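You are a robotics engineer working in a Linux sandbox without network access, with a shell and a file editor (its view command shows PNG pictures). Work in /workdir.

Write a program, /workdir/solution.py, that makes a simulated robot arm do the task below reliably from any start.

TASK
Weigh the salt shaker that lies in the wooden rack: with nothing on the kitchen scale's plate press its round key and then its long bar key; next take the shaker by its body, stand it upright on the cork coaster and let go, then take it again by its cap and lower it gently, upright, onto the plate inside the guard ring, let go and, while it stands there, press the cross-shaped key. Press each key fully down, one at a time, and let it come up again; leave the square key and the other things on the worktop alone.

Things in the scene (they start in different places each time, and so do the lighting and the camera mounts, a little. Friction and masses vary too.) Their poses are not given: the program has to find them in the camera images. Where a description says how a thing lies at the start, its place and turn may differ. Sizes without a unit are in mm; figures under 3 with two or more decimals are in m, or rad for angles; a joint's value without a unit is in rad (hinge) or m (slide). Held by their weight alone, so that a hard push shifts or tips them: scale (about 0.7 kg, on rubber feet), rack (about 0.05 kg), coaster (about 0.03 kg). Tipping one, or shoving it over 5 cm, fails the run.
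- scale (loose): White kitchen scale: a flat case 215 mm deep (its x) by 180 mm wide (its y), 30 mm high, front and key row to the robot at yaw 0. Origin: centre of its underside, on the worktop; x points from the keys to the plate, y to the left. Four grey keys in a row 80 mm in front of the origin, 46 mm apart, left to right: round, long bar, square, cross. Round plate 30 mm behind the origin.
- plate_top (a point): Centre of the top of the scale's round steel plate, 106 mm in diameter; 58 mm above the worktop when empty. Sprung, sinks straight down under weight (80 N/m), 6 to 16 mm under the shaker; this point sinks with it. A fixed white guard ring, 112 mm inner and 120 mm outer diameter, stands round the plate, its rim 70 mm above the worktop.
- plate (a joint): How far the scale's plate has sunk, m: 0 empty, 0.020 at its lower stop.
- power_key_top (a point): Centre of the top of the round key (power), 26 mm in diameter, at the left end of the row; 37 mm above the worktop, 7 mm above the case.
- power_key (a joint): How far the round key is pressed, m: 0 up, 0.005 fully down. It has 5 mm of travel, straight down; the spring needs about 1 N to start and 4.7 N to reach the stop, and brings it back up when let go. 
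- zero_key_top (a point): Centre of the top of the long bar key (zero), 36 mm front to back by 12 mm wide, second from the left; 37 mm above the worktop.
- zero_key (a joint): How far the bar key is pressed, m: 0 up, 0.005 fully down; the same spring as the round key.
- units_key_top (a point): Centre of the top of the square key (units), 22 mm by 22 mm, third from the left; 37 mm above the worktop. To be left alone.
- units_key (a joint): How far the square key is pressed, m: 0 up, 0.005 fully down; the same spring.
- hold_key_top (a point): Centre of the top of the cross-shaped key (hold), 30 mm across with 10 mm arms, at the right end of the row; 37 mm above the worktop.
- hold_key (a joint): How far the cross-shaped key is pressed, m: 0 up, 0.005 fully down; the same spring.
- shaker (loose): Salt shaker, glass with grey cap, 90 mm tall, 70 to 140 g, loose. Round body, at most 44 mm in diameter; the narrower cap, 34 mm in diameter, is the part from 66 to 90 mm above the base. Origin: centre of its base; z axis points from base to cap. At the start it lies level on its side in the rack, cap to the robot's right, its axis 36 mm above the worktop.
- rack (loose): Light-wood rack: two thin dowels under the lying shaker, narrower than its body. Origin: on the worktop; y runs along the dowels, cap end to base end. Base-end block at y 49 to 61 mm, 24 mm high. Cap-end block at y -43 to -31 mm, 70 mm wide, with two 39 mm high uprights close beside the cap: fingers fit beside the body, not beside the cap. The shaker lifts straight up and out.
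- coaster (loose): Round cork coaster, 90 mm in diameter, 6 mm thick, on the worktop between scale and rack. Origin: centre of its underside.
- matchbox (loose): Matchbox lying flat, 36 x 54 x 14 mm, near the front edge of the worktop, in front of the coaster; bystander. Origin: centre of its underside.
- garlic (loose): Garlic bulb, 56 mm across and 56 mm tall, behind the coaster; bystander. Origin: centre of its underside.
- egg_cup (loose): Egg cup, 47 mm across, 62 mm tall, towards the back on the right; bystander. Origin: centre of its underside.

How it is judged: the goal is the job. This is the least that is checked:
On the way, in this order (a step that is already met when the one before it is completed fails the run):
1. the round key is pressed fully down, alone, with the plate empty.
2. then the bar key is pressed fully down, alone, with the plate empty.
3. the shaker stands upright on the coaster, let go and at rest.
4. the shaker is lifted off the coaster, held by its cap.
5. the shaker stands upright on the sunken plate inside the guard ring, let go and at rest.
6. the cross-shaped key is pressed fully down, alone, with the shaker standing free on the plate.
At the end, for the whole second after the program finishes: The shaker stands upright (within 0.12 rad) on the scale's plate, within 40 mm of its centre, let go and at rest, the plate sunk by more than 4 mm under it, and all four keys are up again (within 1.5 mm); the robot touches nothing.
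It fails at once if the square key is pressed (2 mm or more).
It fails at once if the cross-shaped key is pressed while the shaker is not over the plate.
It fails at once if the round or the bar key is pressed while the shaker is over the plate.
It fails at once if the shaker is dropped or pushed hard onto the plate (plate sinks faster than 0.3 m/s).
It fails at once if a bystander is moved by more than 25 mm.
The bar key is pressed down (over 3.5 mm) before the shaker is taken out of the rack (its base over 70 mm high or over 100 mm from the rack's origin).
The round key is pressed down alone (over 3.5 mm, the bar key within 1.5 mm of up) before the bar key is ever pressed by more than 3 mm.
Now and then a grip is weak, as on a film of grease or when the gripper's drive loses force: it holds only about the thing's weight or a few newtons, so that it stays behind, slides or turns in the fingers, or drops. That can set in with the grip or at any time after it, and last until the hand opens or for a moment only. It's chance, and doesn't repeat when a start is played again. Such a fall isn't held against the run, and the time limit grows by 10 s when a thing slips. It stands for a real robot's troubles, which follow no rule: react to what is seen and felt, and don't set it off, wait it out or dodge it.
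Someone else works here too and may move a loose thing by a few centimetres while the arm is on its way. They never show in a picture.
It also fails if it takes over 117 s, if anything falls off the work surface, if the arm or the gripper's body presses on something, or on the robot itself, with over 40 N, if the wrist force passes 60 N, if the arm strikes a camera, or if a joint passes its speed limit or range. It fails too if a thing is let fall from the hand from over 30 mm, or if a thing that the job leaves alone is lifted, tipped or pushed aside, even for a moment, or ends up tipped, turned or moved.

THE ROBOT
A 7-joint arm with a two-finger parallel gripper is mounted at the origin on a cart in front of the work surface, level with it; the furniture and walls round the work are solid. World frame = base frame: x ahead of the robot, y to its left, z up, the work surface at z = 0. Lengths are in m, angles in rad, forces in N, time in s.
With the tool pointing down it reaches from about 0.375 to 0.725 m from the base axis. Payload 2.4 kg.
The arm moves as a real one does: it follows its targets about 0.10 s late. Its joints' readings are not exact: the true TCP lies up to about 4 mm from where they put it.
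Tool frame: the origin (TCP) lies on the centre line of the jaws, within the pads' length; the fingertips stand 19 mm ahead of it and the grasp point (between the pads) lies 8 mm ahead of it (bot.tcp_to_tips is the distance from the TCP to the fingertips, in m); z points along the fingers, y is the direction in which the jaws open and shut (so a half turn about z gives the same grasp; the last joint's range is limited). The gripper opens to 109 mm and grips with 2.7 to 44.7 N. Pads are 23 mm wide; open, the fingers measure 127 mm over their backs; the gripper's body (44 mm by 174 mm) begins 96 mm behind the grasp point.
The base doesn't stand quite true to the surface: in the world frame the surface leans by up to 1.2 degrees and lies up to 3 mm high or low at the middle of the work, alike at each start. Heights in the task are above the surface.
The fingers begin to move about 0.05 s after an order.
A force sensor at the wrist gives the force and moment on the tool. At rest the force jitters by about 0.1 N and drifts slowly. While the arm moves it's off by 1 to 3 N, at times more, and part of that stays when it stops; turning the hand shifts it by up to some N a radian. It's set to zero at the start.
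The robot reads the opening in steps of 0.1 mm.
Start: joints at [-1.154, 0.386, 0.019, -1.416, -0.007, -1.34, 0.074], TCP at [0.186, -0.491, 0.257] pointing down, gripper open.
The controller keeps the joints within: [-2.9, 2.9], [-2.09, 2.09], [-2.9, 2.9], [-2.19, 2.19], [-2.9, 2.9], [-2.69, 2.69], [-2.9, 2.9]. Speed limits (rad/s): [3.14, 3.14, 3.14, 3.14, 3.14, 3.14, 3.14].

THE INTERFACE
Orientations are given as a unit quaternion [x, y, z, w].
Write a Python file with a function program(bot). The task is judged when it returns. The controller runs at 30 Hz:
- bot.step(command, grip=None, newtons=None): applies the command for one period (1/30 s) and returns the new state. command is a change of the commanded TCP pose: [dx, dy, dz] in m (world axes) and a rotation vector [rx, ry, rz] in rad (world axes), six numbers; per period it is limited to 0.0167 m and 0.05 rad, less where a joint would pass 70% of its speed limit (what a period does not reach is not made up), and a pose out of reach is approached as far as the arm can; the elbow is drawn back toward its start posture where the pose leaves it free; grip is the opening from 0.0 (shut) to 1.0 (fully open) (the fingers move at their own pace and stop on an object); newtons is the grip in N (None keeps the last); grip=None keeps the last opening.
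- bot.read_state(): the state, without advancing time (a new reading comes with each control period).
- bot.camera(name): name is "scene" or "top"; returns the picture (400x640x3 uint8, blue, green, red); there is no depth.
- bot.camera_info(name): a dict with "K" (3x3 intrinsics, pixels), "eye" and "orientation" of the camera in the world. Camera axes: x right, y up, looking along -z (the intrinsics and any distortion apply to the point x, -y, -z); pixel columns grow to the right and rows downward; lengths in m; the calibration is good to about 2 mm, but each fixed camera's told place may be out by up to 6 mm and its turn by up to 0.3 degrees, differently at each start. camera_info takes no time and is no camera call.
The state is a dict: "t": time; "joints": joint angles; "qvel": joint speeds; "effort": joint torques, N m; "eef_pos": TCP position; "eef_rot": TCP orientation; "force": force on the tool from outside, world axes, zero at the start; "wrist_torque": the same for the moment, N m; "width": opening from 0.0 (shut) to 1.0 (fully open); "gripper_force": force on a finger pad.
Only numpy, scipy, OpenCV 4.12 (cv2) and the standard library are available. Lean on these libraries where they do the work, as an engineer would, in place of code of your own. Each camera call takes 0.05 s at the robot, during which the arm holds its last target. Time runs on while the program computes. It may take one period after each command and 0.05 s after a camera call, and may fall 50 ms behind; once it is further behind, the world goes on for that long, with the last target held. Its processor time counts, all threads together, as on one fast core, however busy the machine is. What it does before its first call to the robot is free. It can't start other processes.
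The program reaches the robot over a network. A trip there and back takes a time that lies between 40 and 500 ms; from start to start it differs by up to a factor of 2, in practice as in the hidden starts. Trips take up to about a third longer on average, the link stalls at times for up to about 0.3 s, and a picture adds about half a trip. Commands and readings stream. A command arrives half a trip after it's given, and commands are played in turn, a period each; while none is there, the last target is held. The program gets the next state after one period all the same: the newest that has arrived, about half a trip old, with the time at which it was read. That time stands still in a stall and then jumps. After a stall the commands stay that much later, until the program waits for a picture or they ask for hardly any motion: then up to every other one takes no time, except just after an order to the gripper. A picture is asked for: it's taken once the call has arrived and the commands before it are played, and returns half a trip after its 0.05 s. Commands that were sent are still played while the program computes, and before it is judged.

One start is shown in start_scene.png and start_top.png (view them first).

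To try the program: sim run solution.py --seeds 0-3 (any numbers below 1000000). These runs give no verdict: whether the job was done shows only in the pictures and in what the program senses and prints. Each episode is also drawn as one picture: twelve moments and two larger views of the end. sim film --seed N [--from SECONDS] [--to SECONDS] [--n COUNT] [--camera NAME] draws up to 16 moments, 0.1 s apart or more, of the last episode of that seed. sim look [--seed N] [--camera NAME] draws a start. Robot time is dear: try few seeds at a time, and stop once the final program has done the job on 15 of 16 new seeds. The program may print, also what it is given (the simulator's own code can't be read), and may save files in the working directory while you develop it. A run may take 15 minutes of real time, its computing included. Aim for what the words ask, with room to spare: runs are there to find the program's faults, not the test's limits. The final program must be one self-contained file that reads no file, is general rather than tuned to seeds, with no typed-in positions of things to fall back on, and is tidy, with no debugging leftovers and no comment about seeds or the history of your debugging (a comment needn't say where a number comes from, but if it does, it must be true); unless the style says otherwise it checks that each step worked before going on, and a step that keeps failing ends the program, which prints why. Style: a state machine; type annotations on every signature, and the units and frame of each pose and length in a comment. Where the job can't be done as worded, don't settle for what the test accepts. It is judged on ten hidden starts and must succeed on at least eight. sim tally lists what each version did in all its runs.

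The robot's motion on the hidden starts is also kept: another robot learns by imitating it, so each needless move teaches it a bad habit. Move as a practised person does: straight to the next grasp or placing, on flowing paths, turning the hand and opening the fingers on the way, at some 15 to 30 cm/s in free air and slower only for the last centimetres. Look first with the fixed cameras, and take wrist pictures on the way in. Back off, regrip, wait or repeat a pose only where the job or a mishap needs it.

View /workdir/start_scene.png

View /workdir/start_top.png

```bash
cd /workdir; ls -la; sim --help; sim run --help; sim look --help; sim film --help; nproc; python3 -V
```

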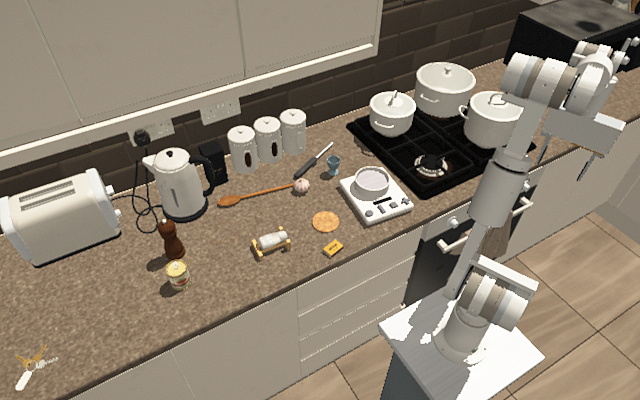

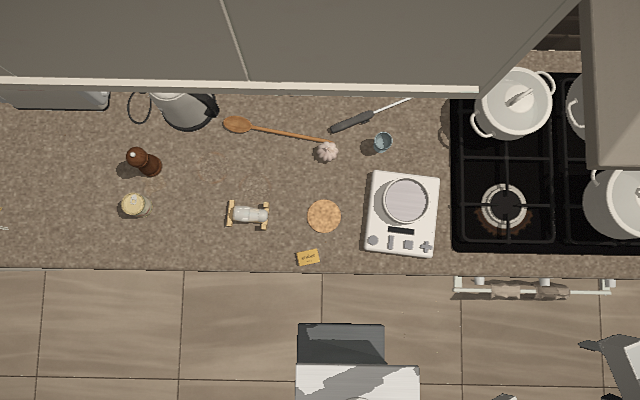

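```text
total 788
drwxr-xr-x  3 agent agent   4096 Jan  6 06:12 .
drwxr-xr-x 23 root  root    4096 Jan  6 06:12 ..
drwxr-xr-x  2 agent agent   4096 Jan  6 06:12 pics
-rw-r--r--  1 agent agent 438871 Jan  1  1970 start_scene.png
-rw-r--r--  1 agent agent 352159 Jan  1  1970 start_top.png
usage: sim [-h] {run,look,film,tally} ...

positional arguments:
  {run,look,film,tally}

options:
  -h, --help            show this help message and exit
usage: sim run [-h] [--seeds SEEDS] [--film] program

positional arguments:
  program

options:
  -h, --help     show this help message and exit
  --seeds SEEDS
  --film
usage: sim look [-h] [--seed SEED] [--camera CAMERA]

options:
  -h, --help       show this help message and exit
  --seed SEED
  --camera CAMERA
usage: sim film [-h] [--seed SEED] [--from START] [--to STOP] [--n N]
                [--camera CAMERA]

options:
  -h, --help       show this help message and exit
  --seed SEED
  --from START
  --to STOP
  --n N
  --camera CAMERA
4
Python 3.13.15
```

```bash
cd /workdir; mkdir -p data; cat > probe.py <<'E'
import numpy as np, cv2, pickle, time, os
def program(bot):
    s=bot.read_state(); print(s, bot.tcp_to_tips, [a for a in dir(bot) if not a.startswith('_')])
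    d={'s':s}
    for n in ('top','scene'):
        d[n]=bot.camera(n); d[n+'_i']=bot.camera_info(n); print(d[n+'_i'], bot.read_state()['t'])
    d['top2']=bot.camera('top')
    k=len(os.listdir('data'))
    pickle.dump(d,open(f'data/s{k}.pkl','wb'))
E
sim run probe.py --seeds 0-2; ls data pics; sim tally
```

```bash
cd /workdir; python3 -c "
import cv2
a=cv2.imread('start_top.png')[130:290,210:460];b=cv2.imread('start_scene.png')[140:280,230:430]
cv2.imwrite('/tmp/a.png',cv2.resize(a,None,fx=6,fy=6,interpolation=cv2.INTER_CUBIC));cv2.imwrite('/tmp/b.png',cv2.resize(b,None,fx=7,fy=7,interpolation=cv2.INTER_CUBIC))"; pip list 2>/dev/null
```

View /tmp/a.png

View /tmp/b.png

```text
seed 0: ran (2.18 s)
  peaks (forces smoothed over 0.04 s; joint_speed as a share of its limit): {'wrist_N': 0.02, 'joint_speed': 0.0}
  printed:
    {'t': 0.0, 'joints': array([-1.15627934,  0.38573203,  0.02189791, -1.419272  , -0.00551749,
           -1.34168488,  0.07527891]), 'qvel': array([-3.57906225e-03, -1.87694503e-03, -3.13475404e-03, -2.71092357e-05,
            1.77122221e-03,  5.54018863e-03,  6.07730813e-04]), 'effort': array([ -0.10199173, -23.61756451,  -1.01345697,   8.51640635,
            -0.36574842,   0.05370205,   0.02437844]), 'eef_pos': array([ 0.18576123, -0.48920722,  0.25627346]), 'eef_rot': array([ 0.82250389, -0.56875217, -0.00143436, -0.0025035 ]), 'force': array([0., 0., 0.]), 'wrist_torque': array([-0.00372524, -0.00240962, -0.00560334]), 'gripper_force': 0.0, 'width': 0.9997979797979798} 0.019 ['MotionError', 'camera', 'camera_info', 'read_state', 'step', 'tcp_to_tips']
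    {'K': array([[525.80381047,   0.        , 315.18777587],
           [  0.        , 525.80381047, 199.40452332],
           [  0.        ,   0.        ,   1.        ]]), 'eye': array([0.42030831, 0.12025982, 1.36751084]), 'orientation': array([ 0.0522201 , -0.04386892, -0.70482755,  0.70609256])} 0.2083
    {'K': array([[447.30043271,   0.        , 315.2012402 ],
           [  0.        , 447.30043271, 201.96367515],
           [  0.        ,   0.        ,   1.        ]]), 'eye': array([-0.27267668,  0.60122549,  1.1072451 ]), 'orientation': array([-0.18739644,  0.31405568,  0.817747  , -0.44445635])} 0.525
seed 1: ran (2.15 s)
  peaks (forces smoothed over 0.04 s; joint_speed as a share of its limit): {'wrist_N': 0.02, 'joint_speed': 0.0}
  printed:
    {'t': 0.0, 'joints': array([-1.15627765,  0.38573357,  0.02189556, -1.41927367, -0.00551702,
           -1.34168042,  0.07527559]), 'qvel': array([-0.00303167, -0.00048676,  0.00400706,  0.00321124,  0.00224111,
            0.00269879,  0.00168017]), 'effort': array([ -0.09843509, -23.59109969,  -1.00073436,   8.54790976,
            -0.34217389,   0.0638664 ,   0.02396407]), 'eef_pos': array([ 0.18576143, -0.48920782,  0.25627213]), 'eef_rot': array([ 0.82250466, -0.56875105, -0.00143393, -0.00250303]), 'force': array([0., 0., 0.]), 'wrist_torque': array([ 0.00552944, -0.0126511 ,  0.00374296]), 'gripper_force': 0.0, 'width': 0.9997979797979798} 0.019 ['MotionError', 'camera', 'camera_info', 'read_state', 'step', 'tcp_to_tips']
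    {'K': array([[525.80381047,   0.        , 315.18777587],
           [  0.        , 525.80381047, 199.40452332],
           [  0.        ,   0.        ,   1.        ]]), 'eye': array([0.42004372, 0.10963169, 1.36288312]), 'orientation': array([-0.04220639,  0.03645901,  0.71293315, -0.6990105 ])} 0.2083
    {'K': array([[447.30043271,   0.        , 315.2012402 ],
           [  0.        , 447.30043271, 201.96367515],
           [  0.        ,   0.        ,   1.        ]]), 'eye': array([-0.25648118,  0.619573  ,  1.11002108]), 'orientation': array([-0.18965902,  0.31626161,  0.80568282, -0.46355502])} 0.475
seed 2: ran (2.14 s)
  peaks (forces smoothed over 0.04 s; joint_speed as a share of its limit): {'wrist_N': 0.02, 'joint_speed': 0.0}
  printed:
    {'t': 0.0, 'joints': array([-1.15627539,  0.38573363,  0.02189664, -1.41927216, -0.00551885,
           -1.34167907,  0.07527671]), 'qvel': array([ 0.00249776,  0.00100678,  0.00220872, -0.00275612,  0.00177901,
            0.00078877,  0.00052305]), 'effort': array([-1.02469168e-01, -2.36153914e+01, -1.04028814e+00,  8.51611768e+00,
           -3.58498099e-01,  5.54981806e-02, -4.24745594e-03]), 'eef_pos': array([ 0.18576297, -0.48920848,  0.25627265]), 'eef_rot': array([ 0.82250539, -0.56875   , -0.00143307, -0.00250172]), 'force': array([0., 0., 0.]), 'wrist_torque': array([ 0.00139257,  0.00726513, -0.00395686]), 'gripper_force': 0.0, 'width': 0.9997979797979798} 0.019 ['MotionError', 'camera', 'camera_info', 'read_state', 'step', 'tcp_to_tips']
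    {'K': array([[525.80381047,   0.        , 315.18777587],
           [  0.        , 525.80381047, 199.40452332],
           [  0.        ,   0.        ,   1.        ]]), 'eye': array([0.40657435, 0.10171119, 1.39176804]), 'orientation': array([-0.05306106,  0.04003128,  0.71627707, -0.6946432 ])} 0.2
    {'K': array([[447.30043271,   0.        , 315.2012402 ],
           [  0.        , 447.30043271, 201.96367515],
           [  0.        ,   0.        ,   1.        ]]), 'eye': array([-0.2772645 ,  0.60080746,  1.11587379]), 'orientation': array([-0.18541719,  0.31602096,  0.80781881, -0.46171418])} 0.475
3 run
data:
s0.pkl
s1.pkl
s2.pkl

pics:
version 1, probe.py: 3 runs, on seeds 0-2; peak wrist force 0 N, highest fall 0 mm, largest shift of a thing to be left alone 0 mm
The program as it stands hasn't run.
```

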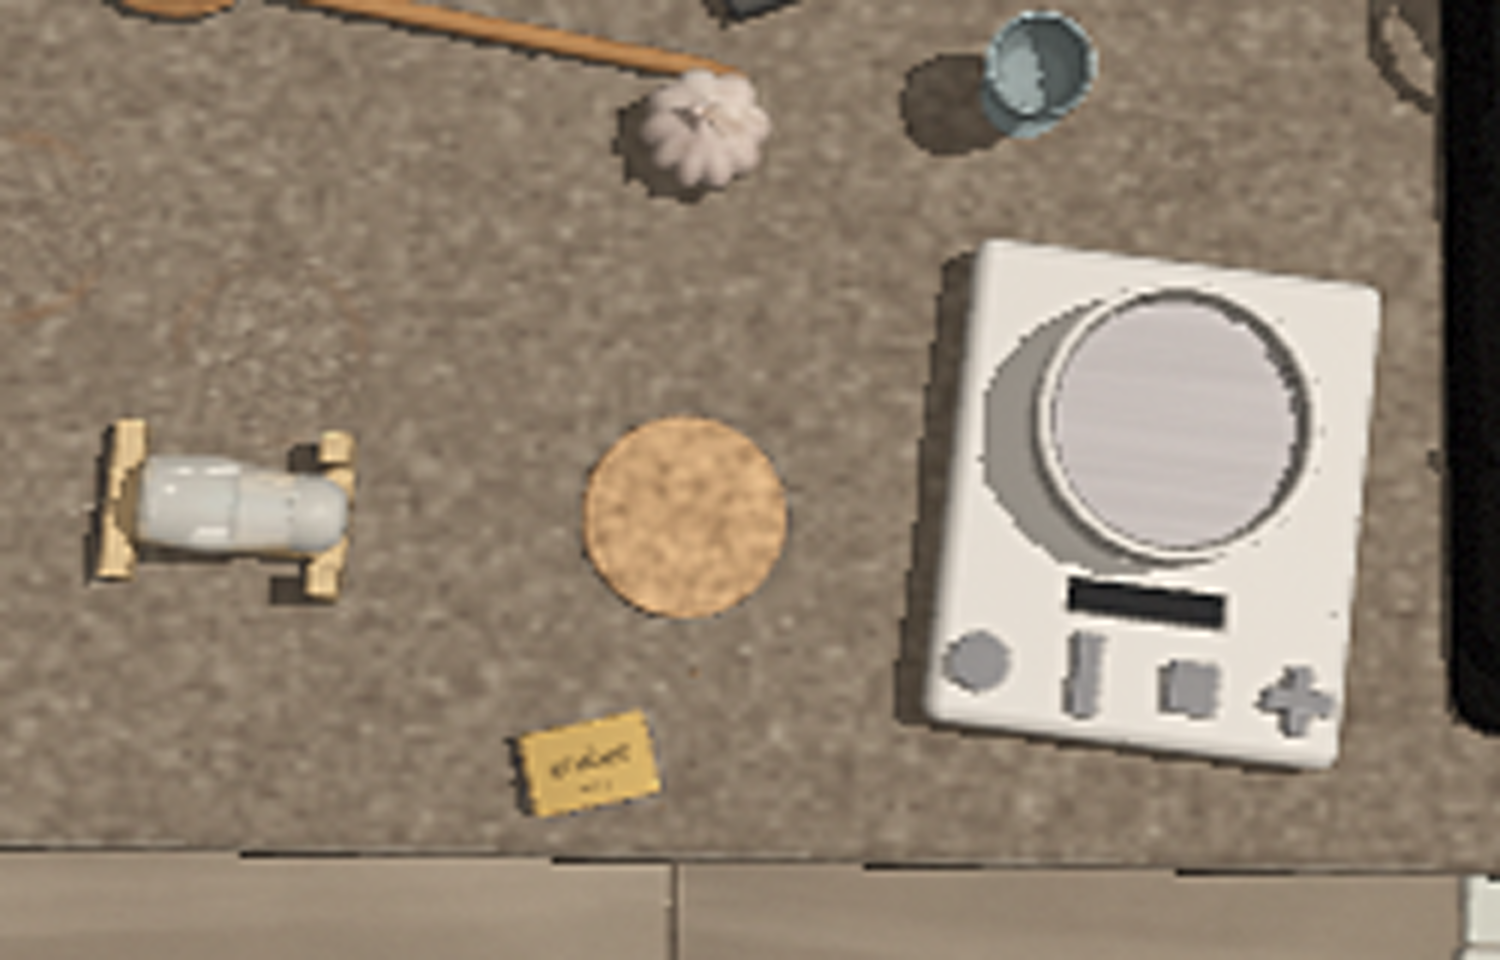

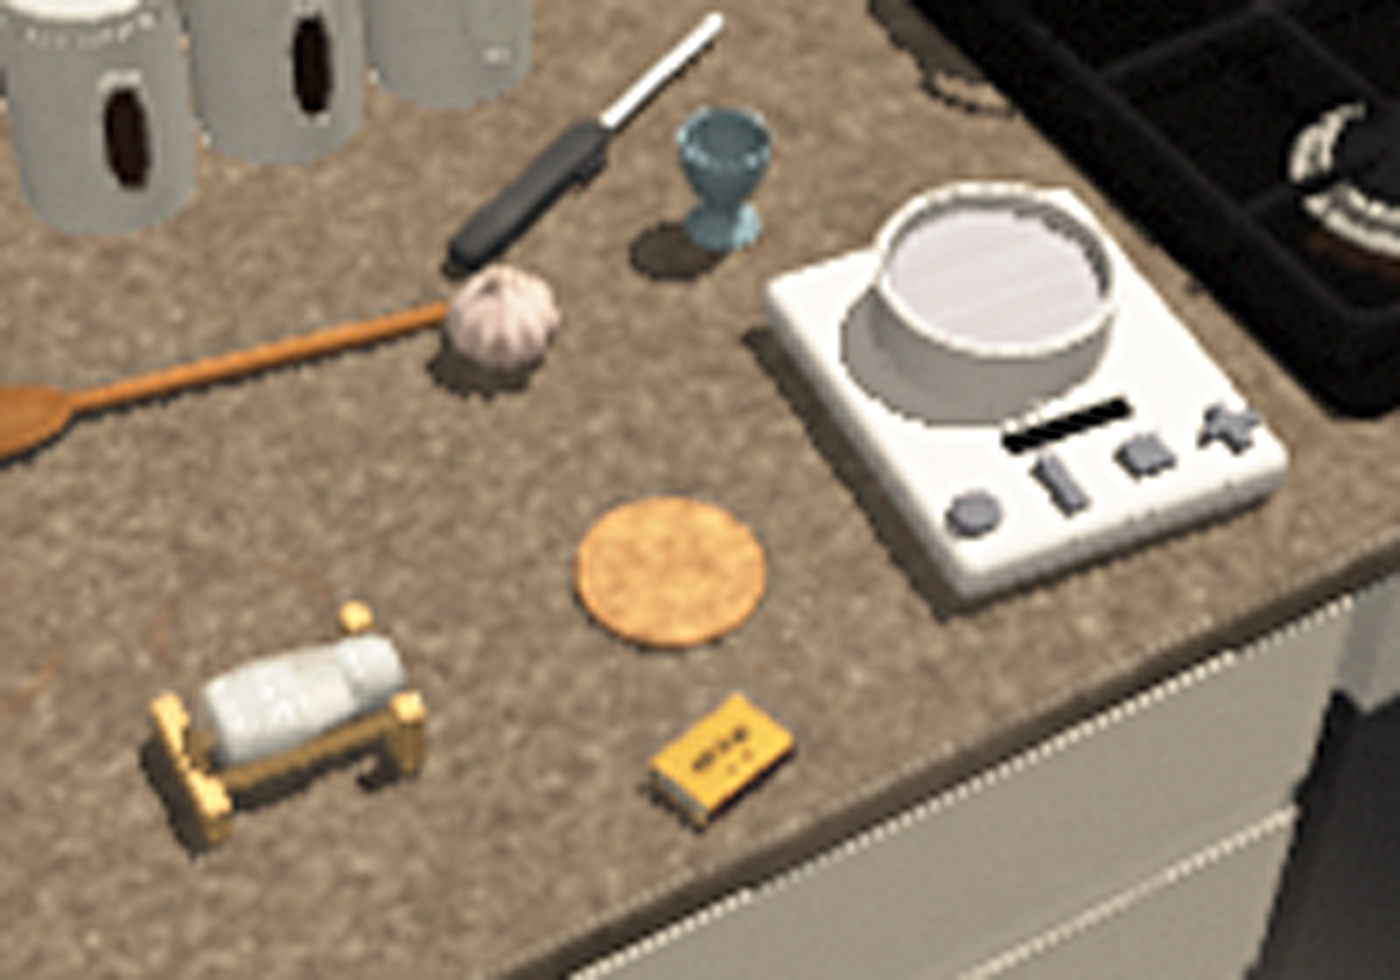

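```bash
cd /workdir; for s in $(seq 0 15); do sim look --seed $s --camera top; sim look --seed $s --camera scene; done | tail -4; ls pics | head -40; sim tally
```

```text
picture: /workdir/pics/look_29.png
picture: /workdir/pics/look_30.png
picture: /workdir/pics/look_31.png
picture: /workdir/pics/look_32.png
look_1.png
look_10.png
look_11.png
look_12.png
look_13.png
look_14.png
look_15.png
look_16.png
look_17.png
look_18.png
look_19.png
look_2.png
look_20.png
look_21.png
look_22.png
look_23.png
look_24.png
look_25.png
look_26.png
look_27.png
look_28.png
look_29.png
look_3.png
look_30.png
look_31.png
look_32.png
look_4.png
look_5.png
look_6.png
look_7.png
look_8.png
look_9.png
version 1, probe.py: 3 runs, on seeds 0-2; peak wrist force 0 N, highest fall 0 mm, largest shift of a thing to be left alone 0 mm
The program as it stands hasn't run.
```

```bash
cd /workdir; python3 -c "
import cv2,numpy as np
T=[cv2.imread(f'pics/look_{2*i+1}.png') for i in range(16)];S=[cv2.imread(f'pics/look_{2*i+2}.png') for i in range(16)]
print(T[0].shape)
def m(L,sl,f): return cv2.resize(np.vstack([np.hstack([x[sl] for x in L[i*4:i*4+4]]) for i in range(4)]),None,fx=f,fy=f,interpolation=cv2.INTER_CUBIC)
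cv2.imwrite('/tmp/a.png',m(T,np.s_[100:300,190:490],1.6));cv2.imwrite('/tmp/b.png',m(S,np.s_[120:300,200:460],1.8))"
```

View /tmp/a.png

View /tmp/b.png

```text
(400, 640, 3)
```

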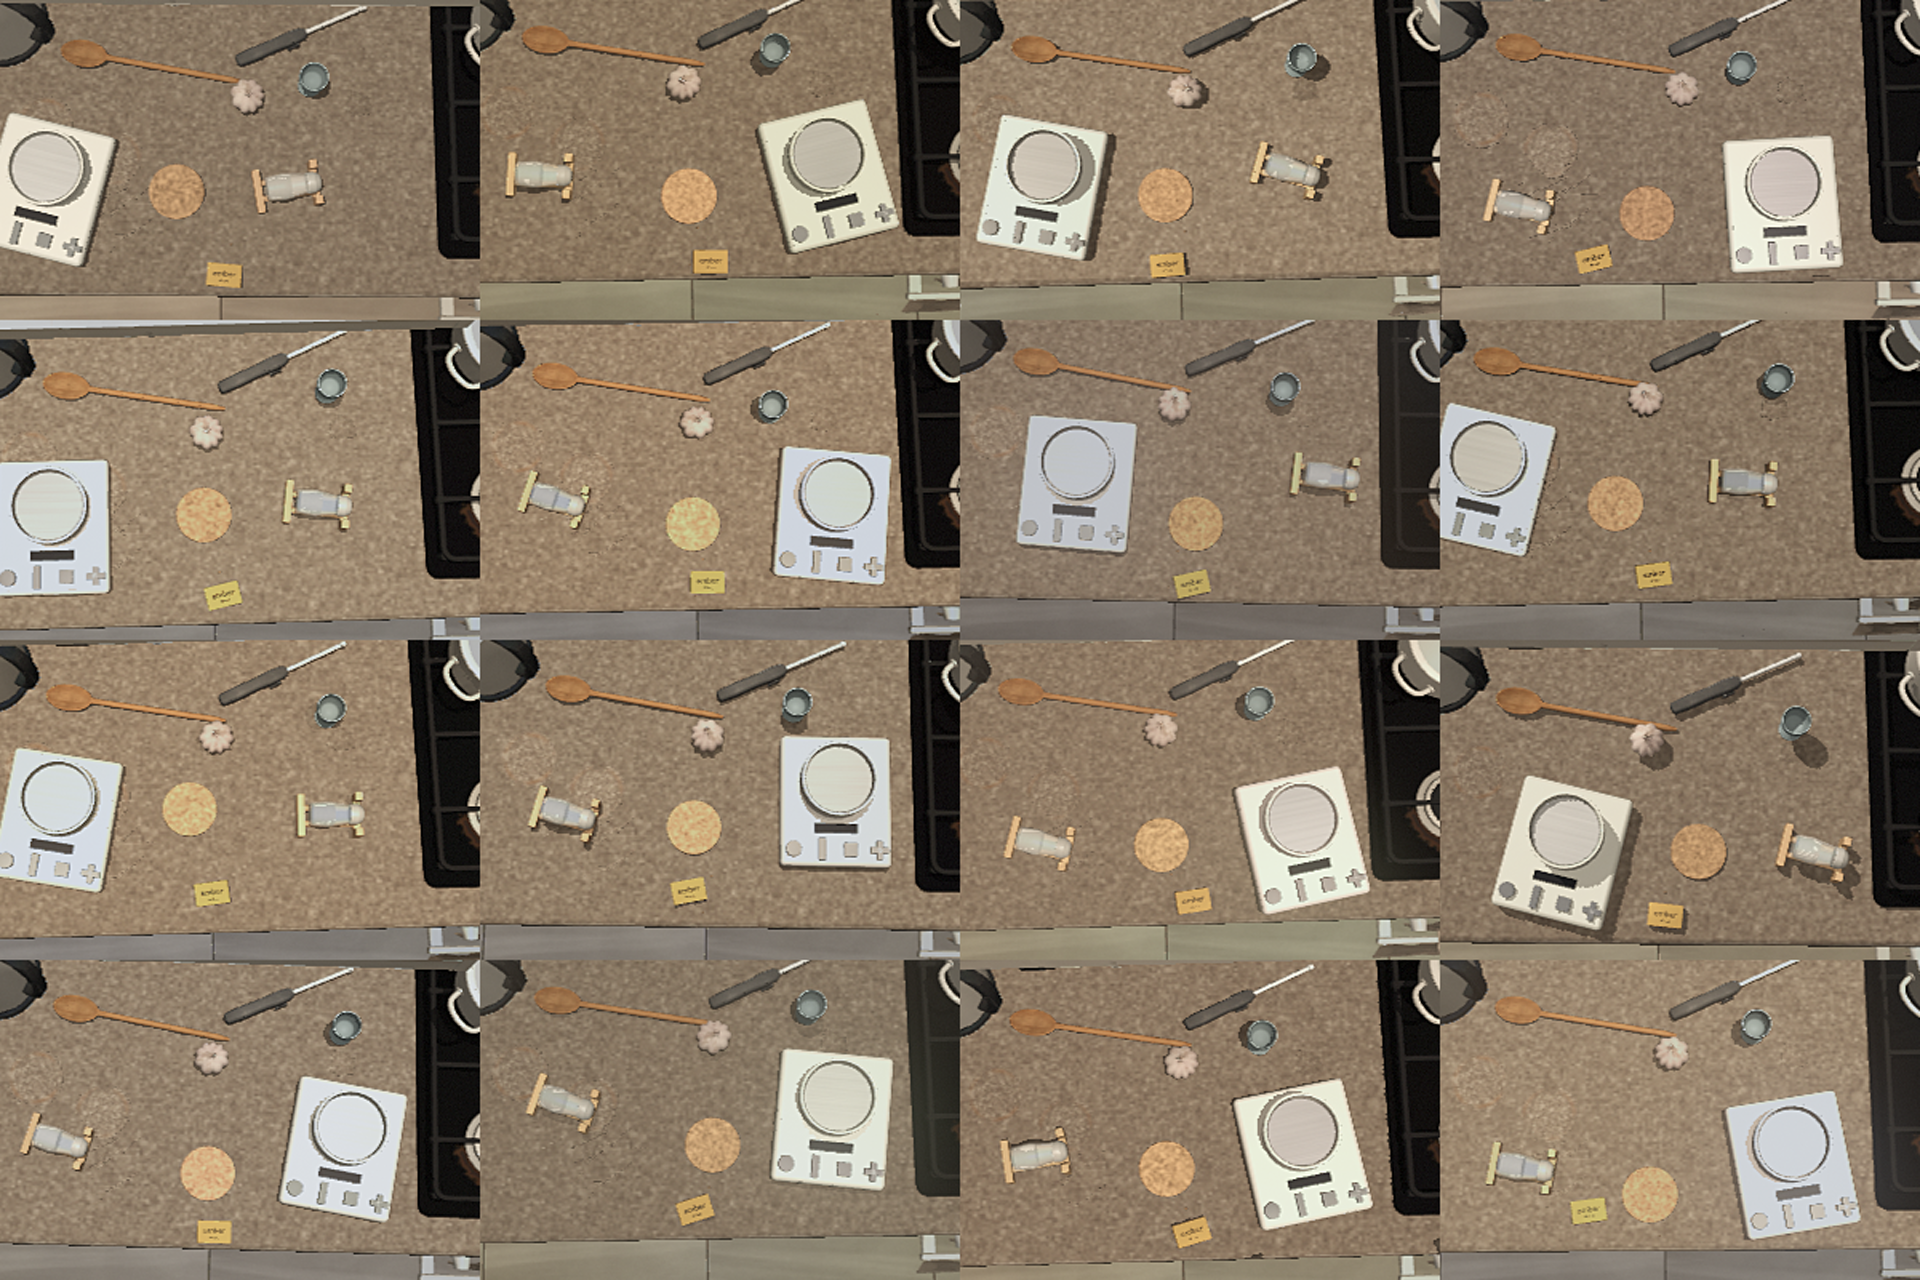

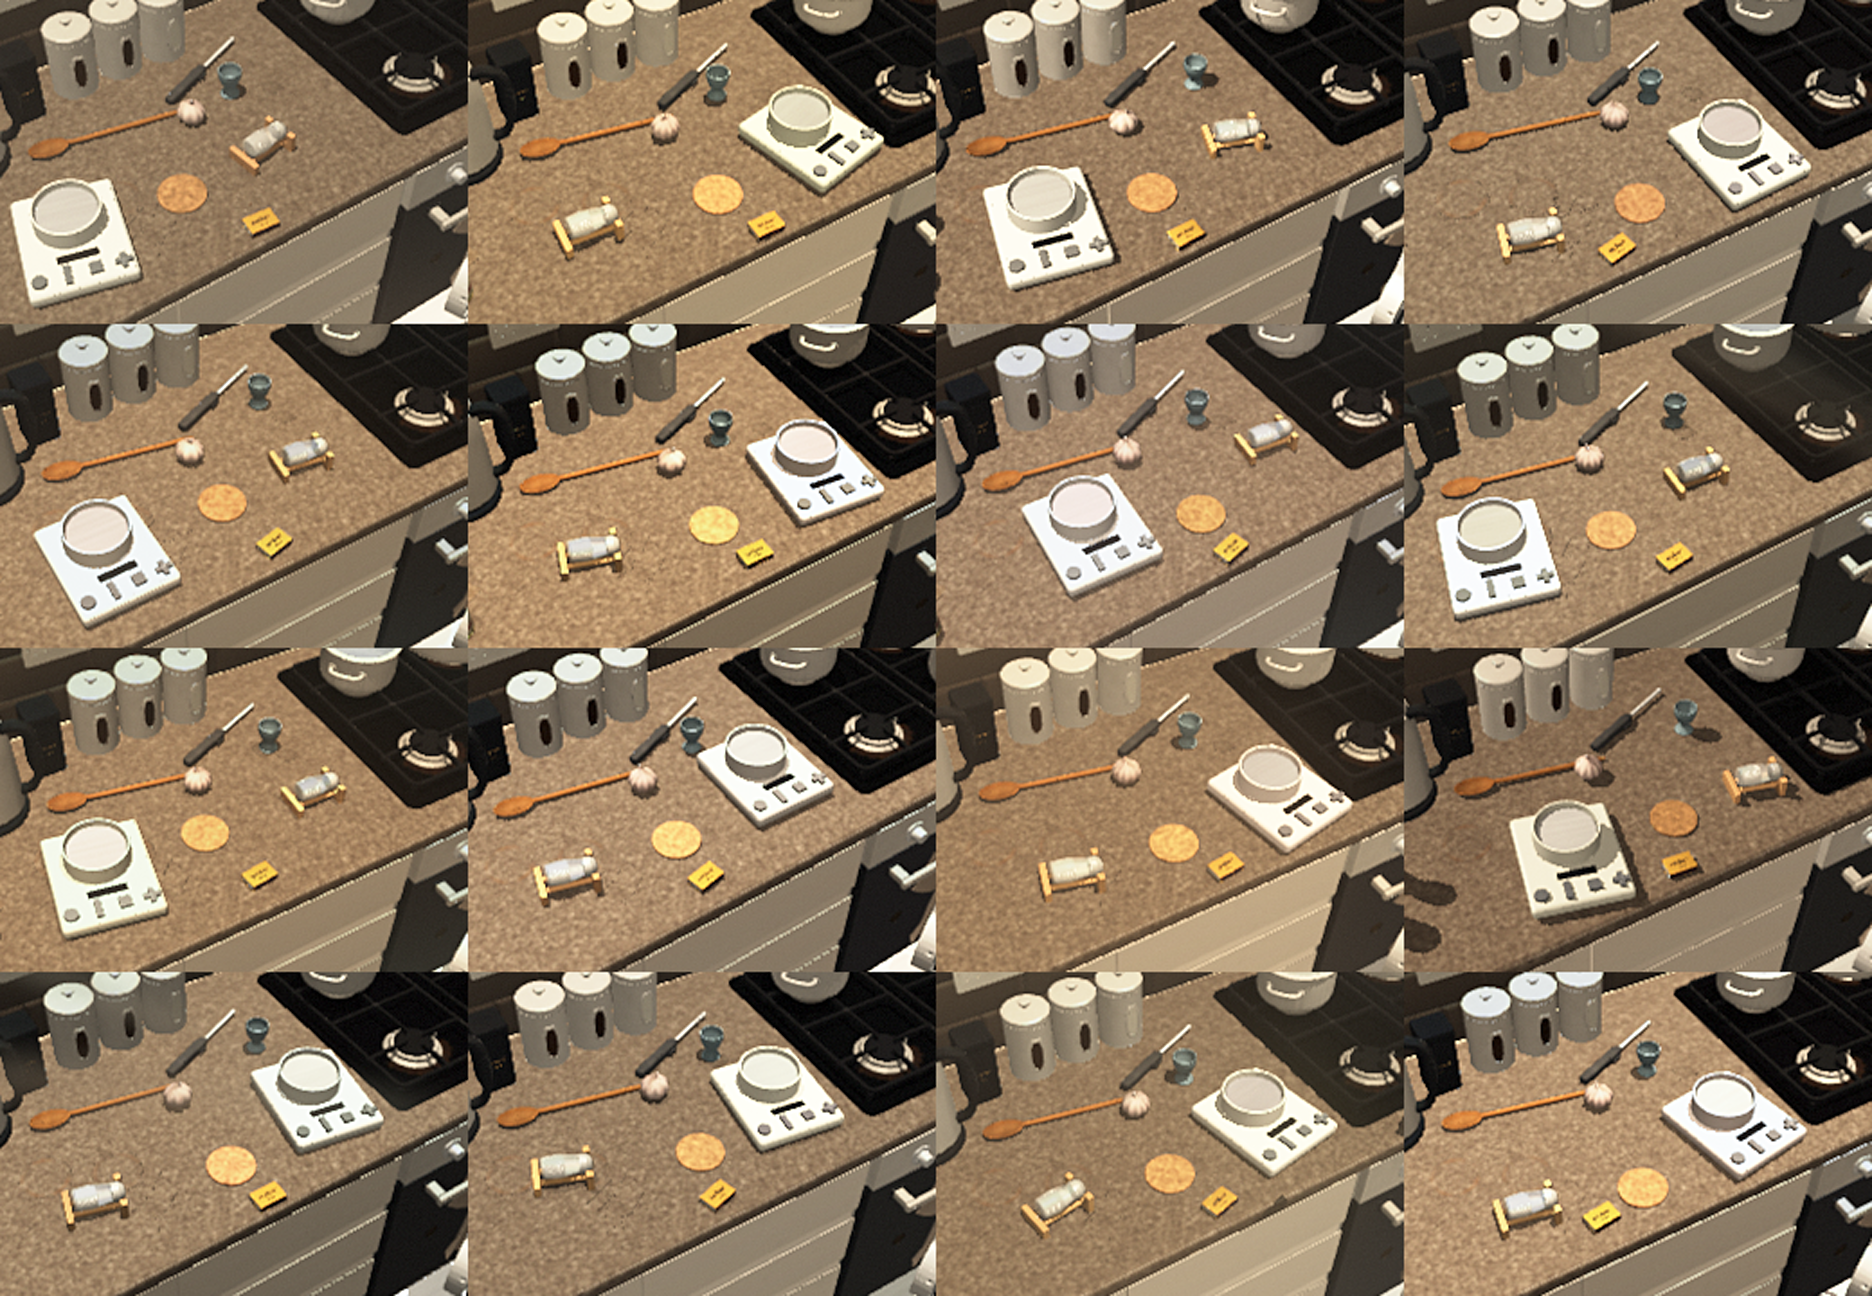

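```bash
cd /workdir; cat > probe2.py <<'E'
import numpy as np, cv2, pickle, time, os
from scipy.spatial.transform import Rotation as R
def program(bot):
    s=bot.read_state(); p=s['eef_pos'].copy(); r=R.from_quat(s['eef_rot']); L=[]; P=[]
    def go(p1,r1,T,g=None,hold=10,pic=True):
        nonlocal p,r
        p1=np.array(p1,float);n=int(T*30); p0=p.copy(); r0=r; rv=(r1*r0.inv()).as_rotvec()
        for i in range(1,n+1+hold):
            u=min(1,i/n); u=u*u*(3-2*u); q=p0+(p1-p0)*u; rr=R.from_rotvec(rv*u)*r0
            s=bot.step(np.r_[q-p,(rr*r.inv()).as_rotvec()],g); p=q; r=rr; L.append(dict(s,cp=p,cr=r.as_quat()))
        print(np.round(s['joints'],2),np.round(s['eef_pos']-p,4),np.round(s['force'],2),s['width'])
        if pic: P.append((s,bot.camera('top'),bot.camera('scene')))
    D=R.from_matrix(np.array([[0,-1,0],[-1,0,0],[0,0,-1.]]))
    X=lambda a:R.from_euler('x',a,degrees=True); Z=lambda a:R.from_euler('z',a,degrees=True)
    go([.46,.25,.13],D,3.5,0.)
    go([.46,.25,.09],D,2.5,0.,pic=False)
    go([.52,-.15,.14],X(45)*D,2.5,.7)
    go([.5,.05,.14],X(-45)*D,2.5,.7)
    go([.5,.05,.14],Z(45)*X(-45)*D,1.5,.7)
    go([.5,.05,.16],D,1.5,.7)
    go([.52,.3,.14],X(45)*D,2.5,.7)
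    pickle.dump((L,P,bot.camera_info('top'),bot.camera_info('scene')),open('data/p2.pkl','wb'))
E
sim run probe2.py --seeds 0; ls pics | grep -v look
```

```bash
cd /workdir; cat > rect.py <<'E'
import numpy as np,cv2,pickle
from scipy.spatial.transform import Rotation as R
def proj(i,P):
    c=(P-i['eye'])@R.from_quat(i['orientation']).as_matrix()*[1,-1,-1]
    u=c@i['K'].T; return u[...,:2]/u[...,2:]
def rect(im,i,z,x0,x1,y0,y1,res=.0005):
    X,Y=np.meshgrid(np.arange(x1,x0,-res),np.arange(y1,y0,-res),indexing='ij')
    u=proj(i,np.stack([X,Y,X*0+z],-1)).astype('f4'); return cv2.remap(im,u[...,0],u[...,1],cv2.INTER_CUBIC)
if __name__=='__main__':
  o=[]
  for k in range(3):
    d=pickle.load(open(f'data/s{k}.pkl','rb'))
    o.append(rect(d['top'],d['top_i'],.033,.38,.68,-.35,.5)); print(np.std(d['top'].astype(float)-d['top2']))
  cv2.imwrite('/tmp/a.png',np.vstack(o))
E
python3 rect.py
```

View /tmp/a.png

```text
seed 0: ran (23.8 s)
  peaks (forces smoothed over 0.04 s; joint_speed as a share of its limit): {'wrist_N': 1.26, 'joint_speed': 0.39}
  printed:
    [ 0.38  0.46  0.27 -1.69 -0.14 -1.02  2.26] [-0.     -0.002   0.0013] [ 0.43 -0.28 -0.3 ] 0.0046372819100091835
    [ 0.51  0.53  0.08 -1.7  -0.06 -0.92  2.18] [-0.0005 -0.0021  0.0009] [0.2  0.18 0.12] 0.0046372819100091835
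    [-0.73  0.77  0.27 -1.3   0.48 -1.51  0.94] [-0.0006 -0.0035  0.001 ] [ 0.05 -0.31  0.81] 0.7002295684113866
    [ 0.67  0.72 -0.18 -1.6  -0.57 -1.31  2.36] [-0.0004 -0.0013  0.001 ] [ 0.12 -0.51 -1.11] 0.7002295684113866
    [ 0.83  0.48 -0.32 -2.15 -1.15 -0.69  2.31] [ 0.0003 -0.0016  0.0012] [-0.45 -0.08 -1.1 ] 0.7002295684113866
    [ 0.18  0.42 -0.02 -1.65  0.   -1.07  1.73] [-0.0005 -0.0031  0.0019] [ 0.8  -0.41 -0.11] 0.7002295684113866
    [-0.04  0.57  0.33 -1.69  0.79 -0.88  1.28] [ 0.0006 -0.0022  0.0013] [ 0.53 -0.42  0.71] 0.7002295684113866
seed 0 drawn, picture: /workdir/pics/film_4_0.png
1 run
film_4_0.png
```

```text
1.370600673556336
1.3112337631379138
1.3604389940321802
```

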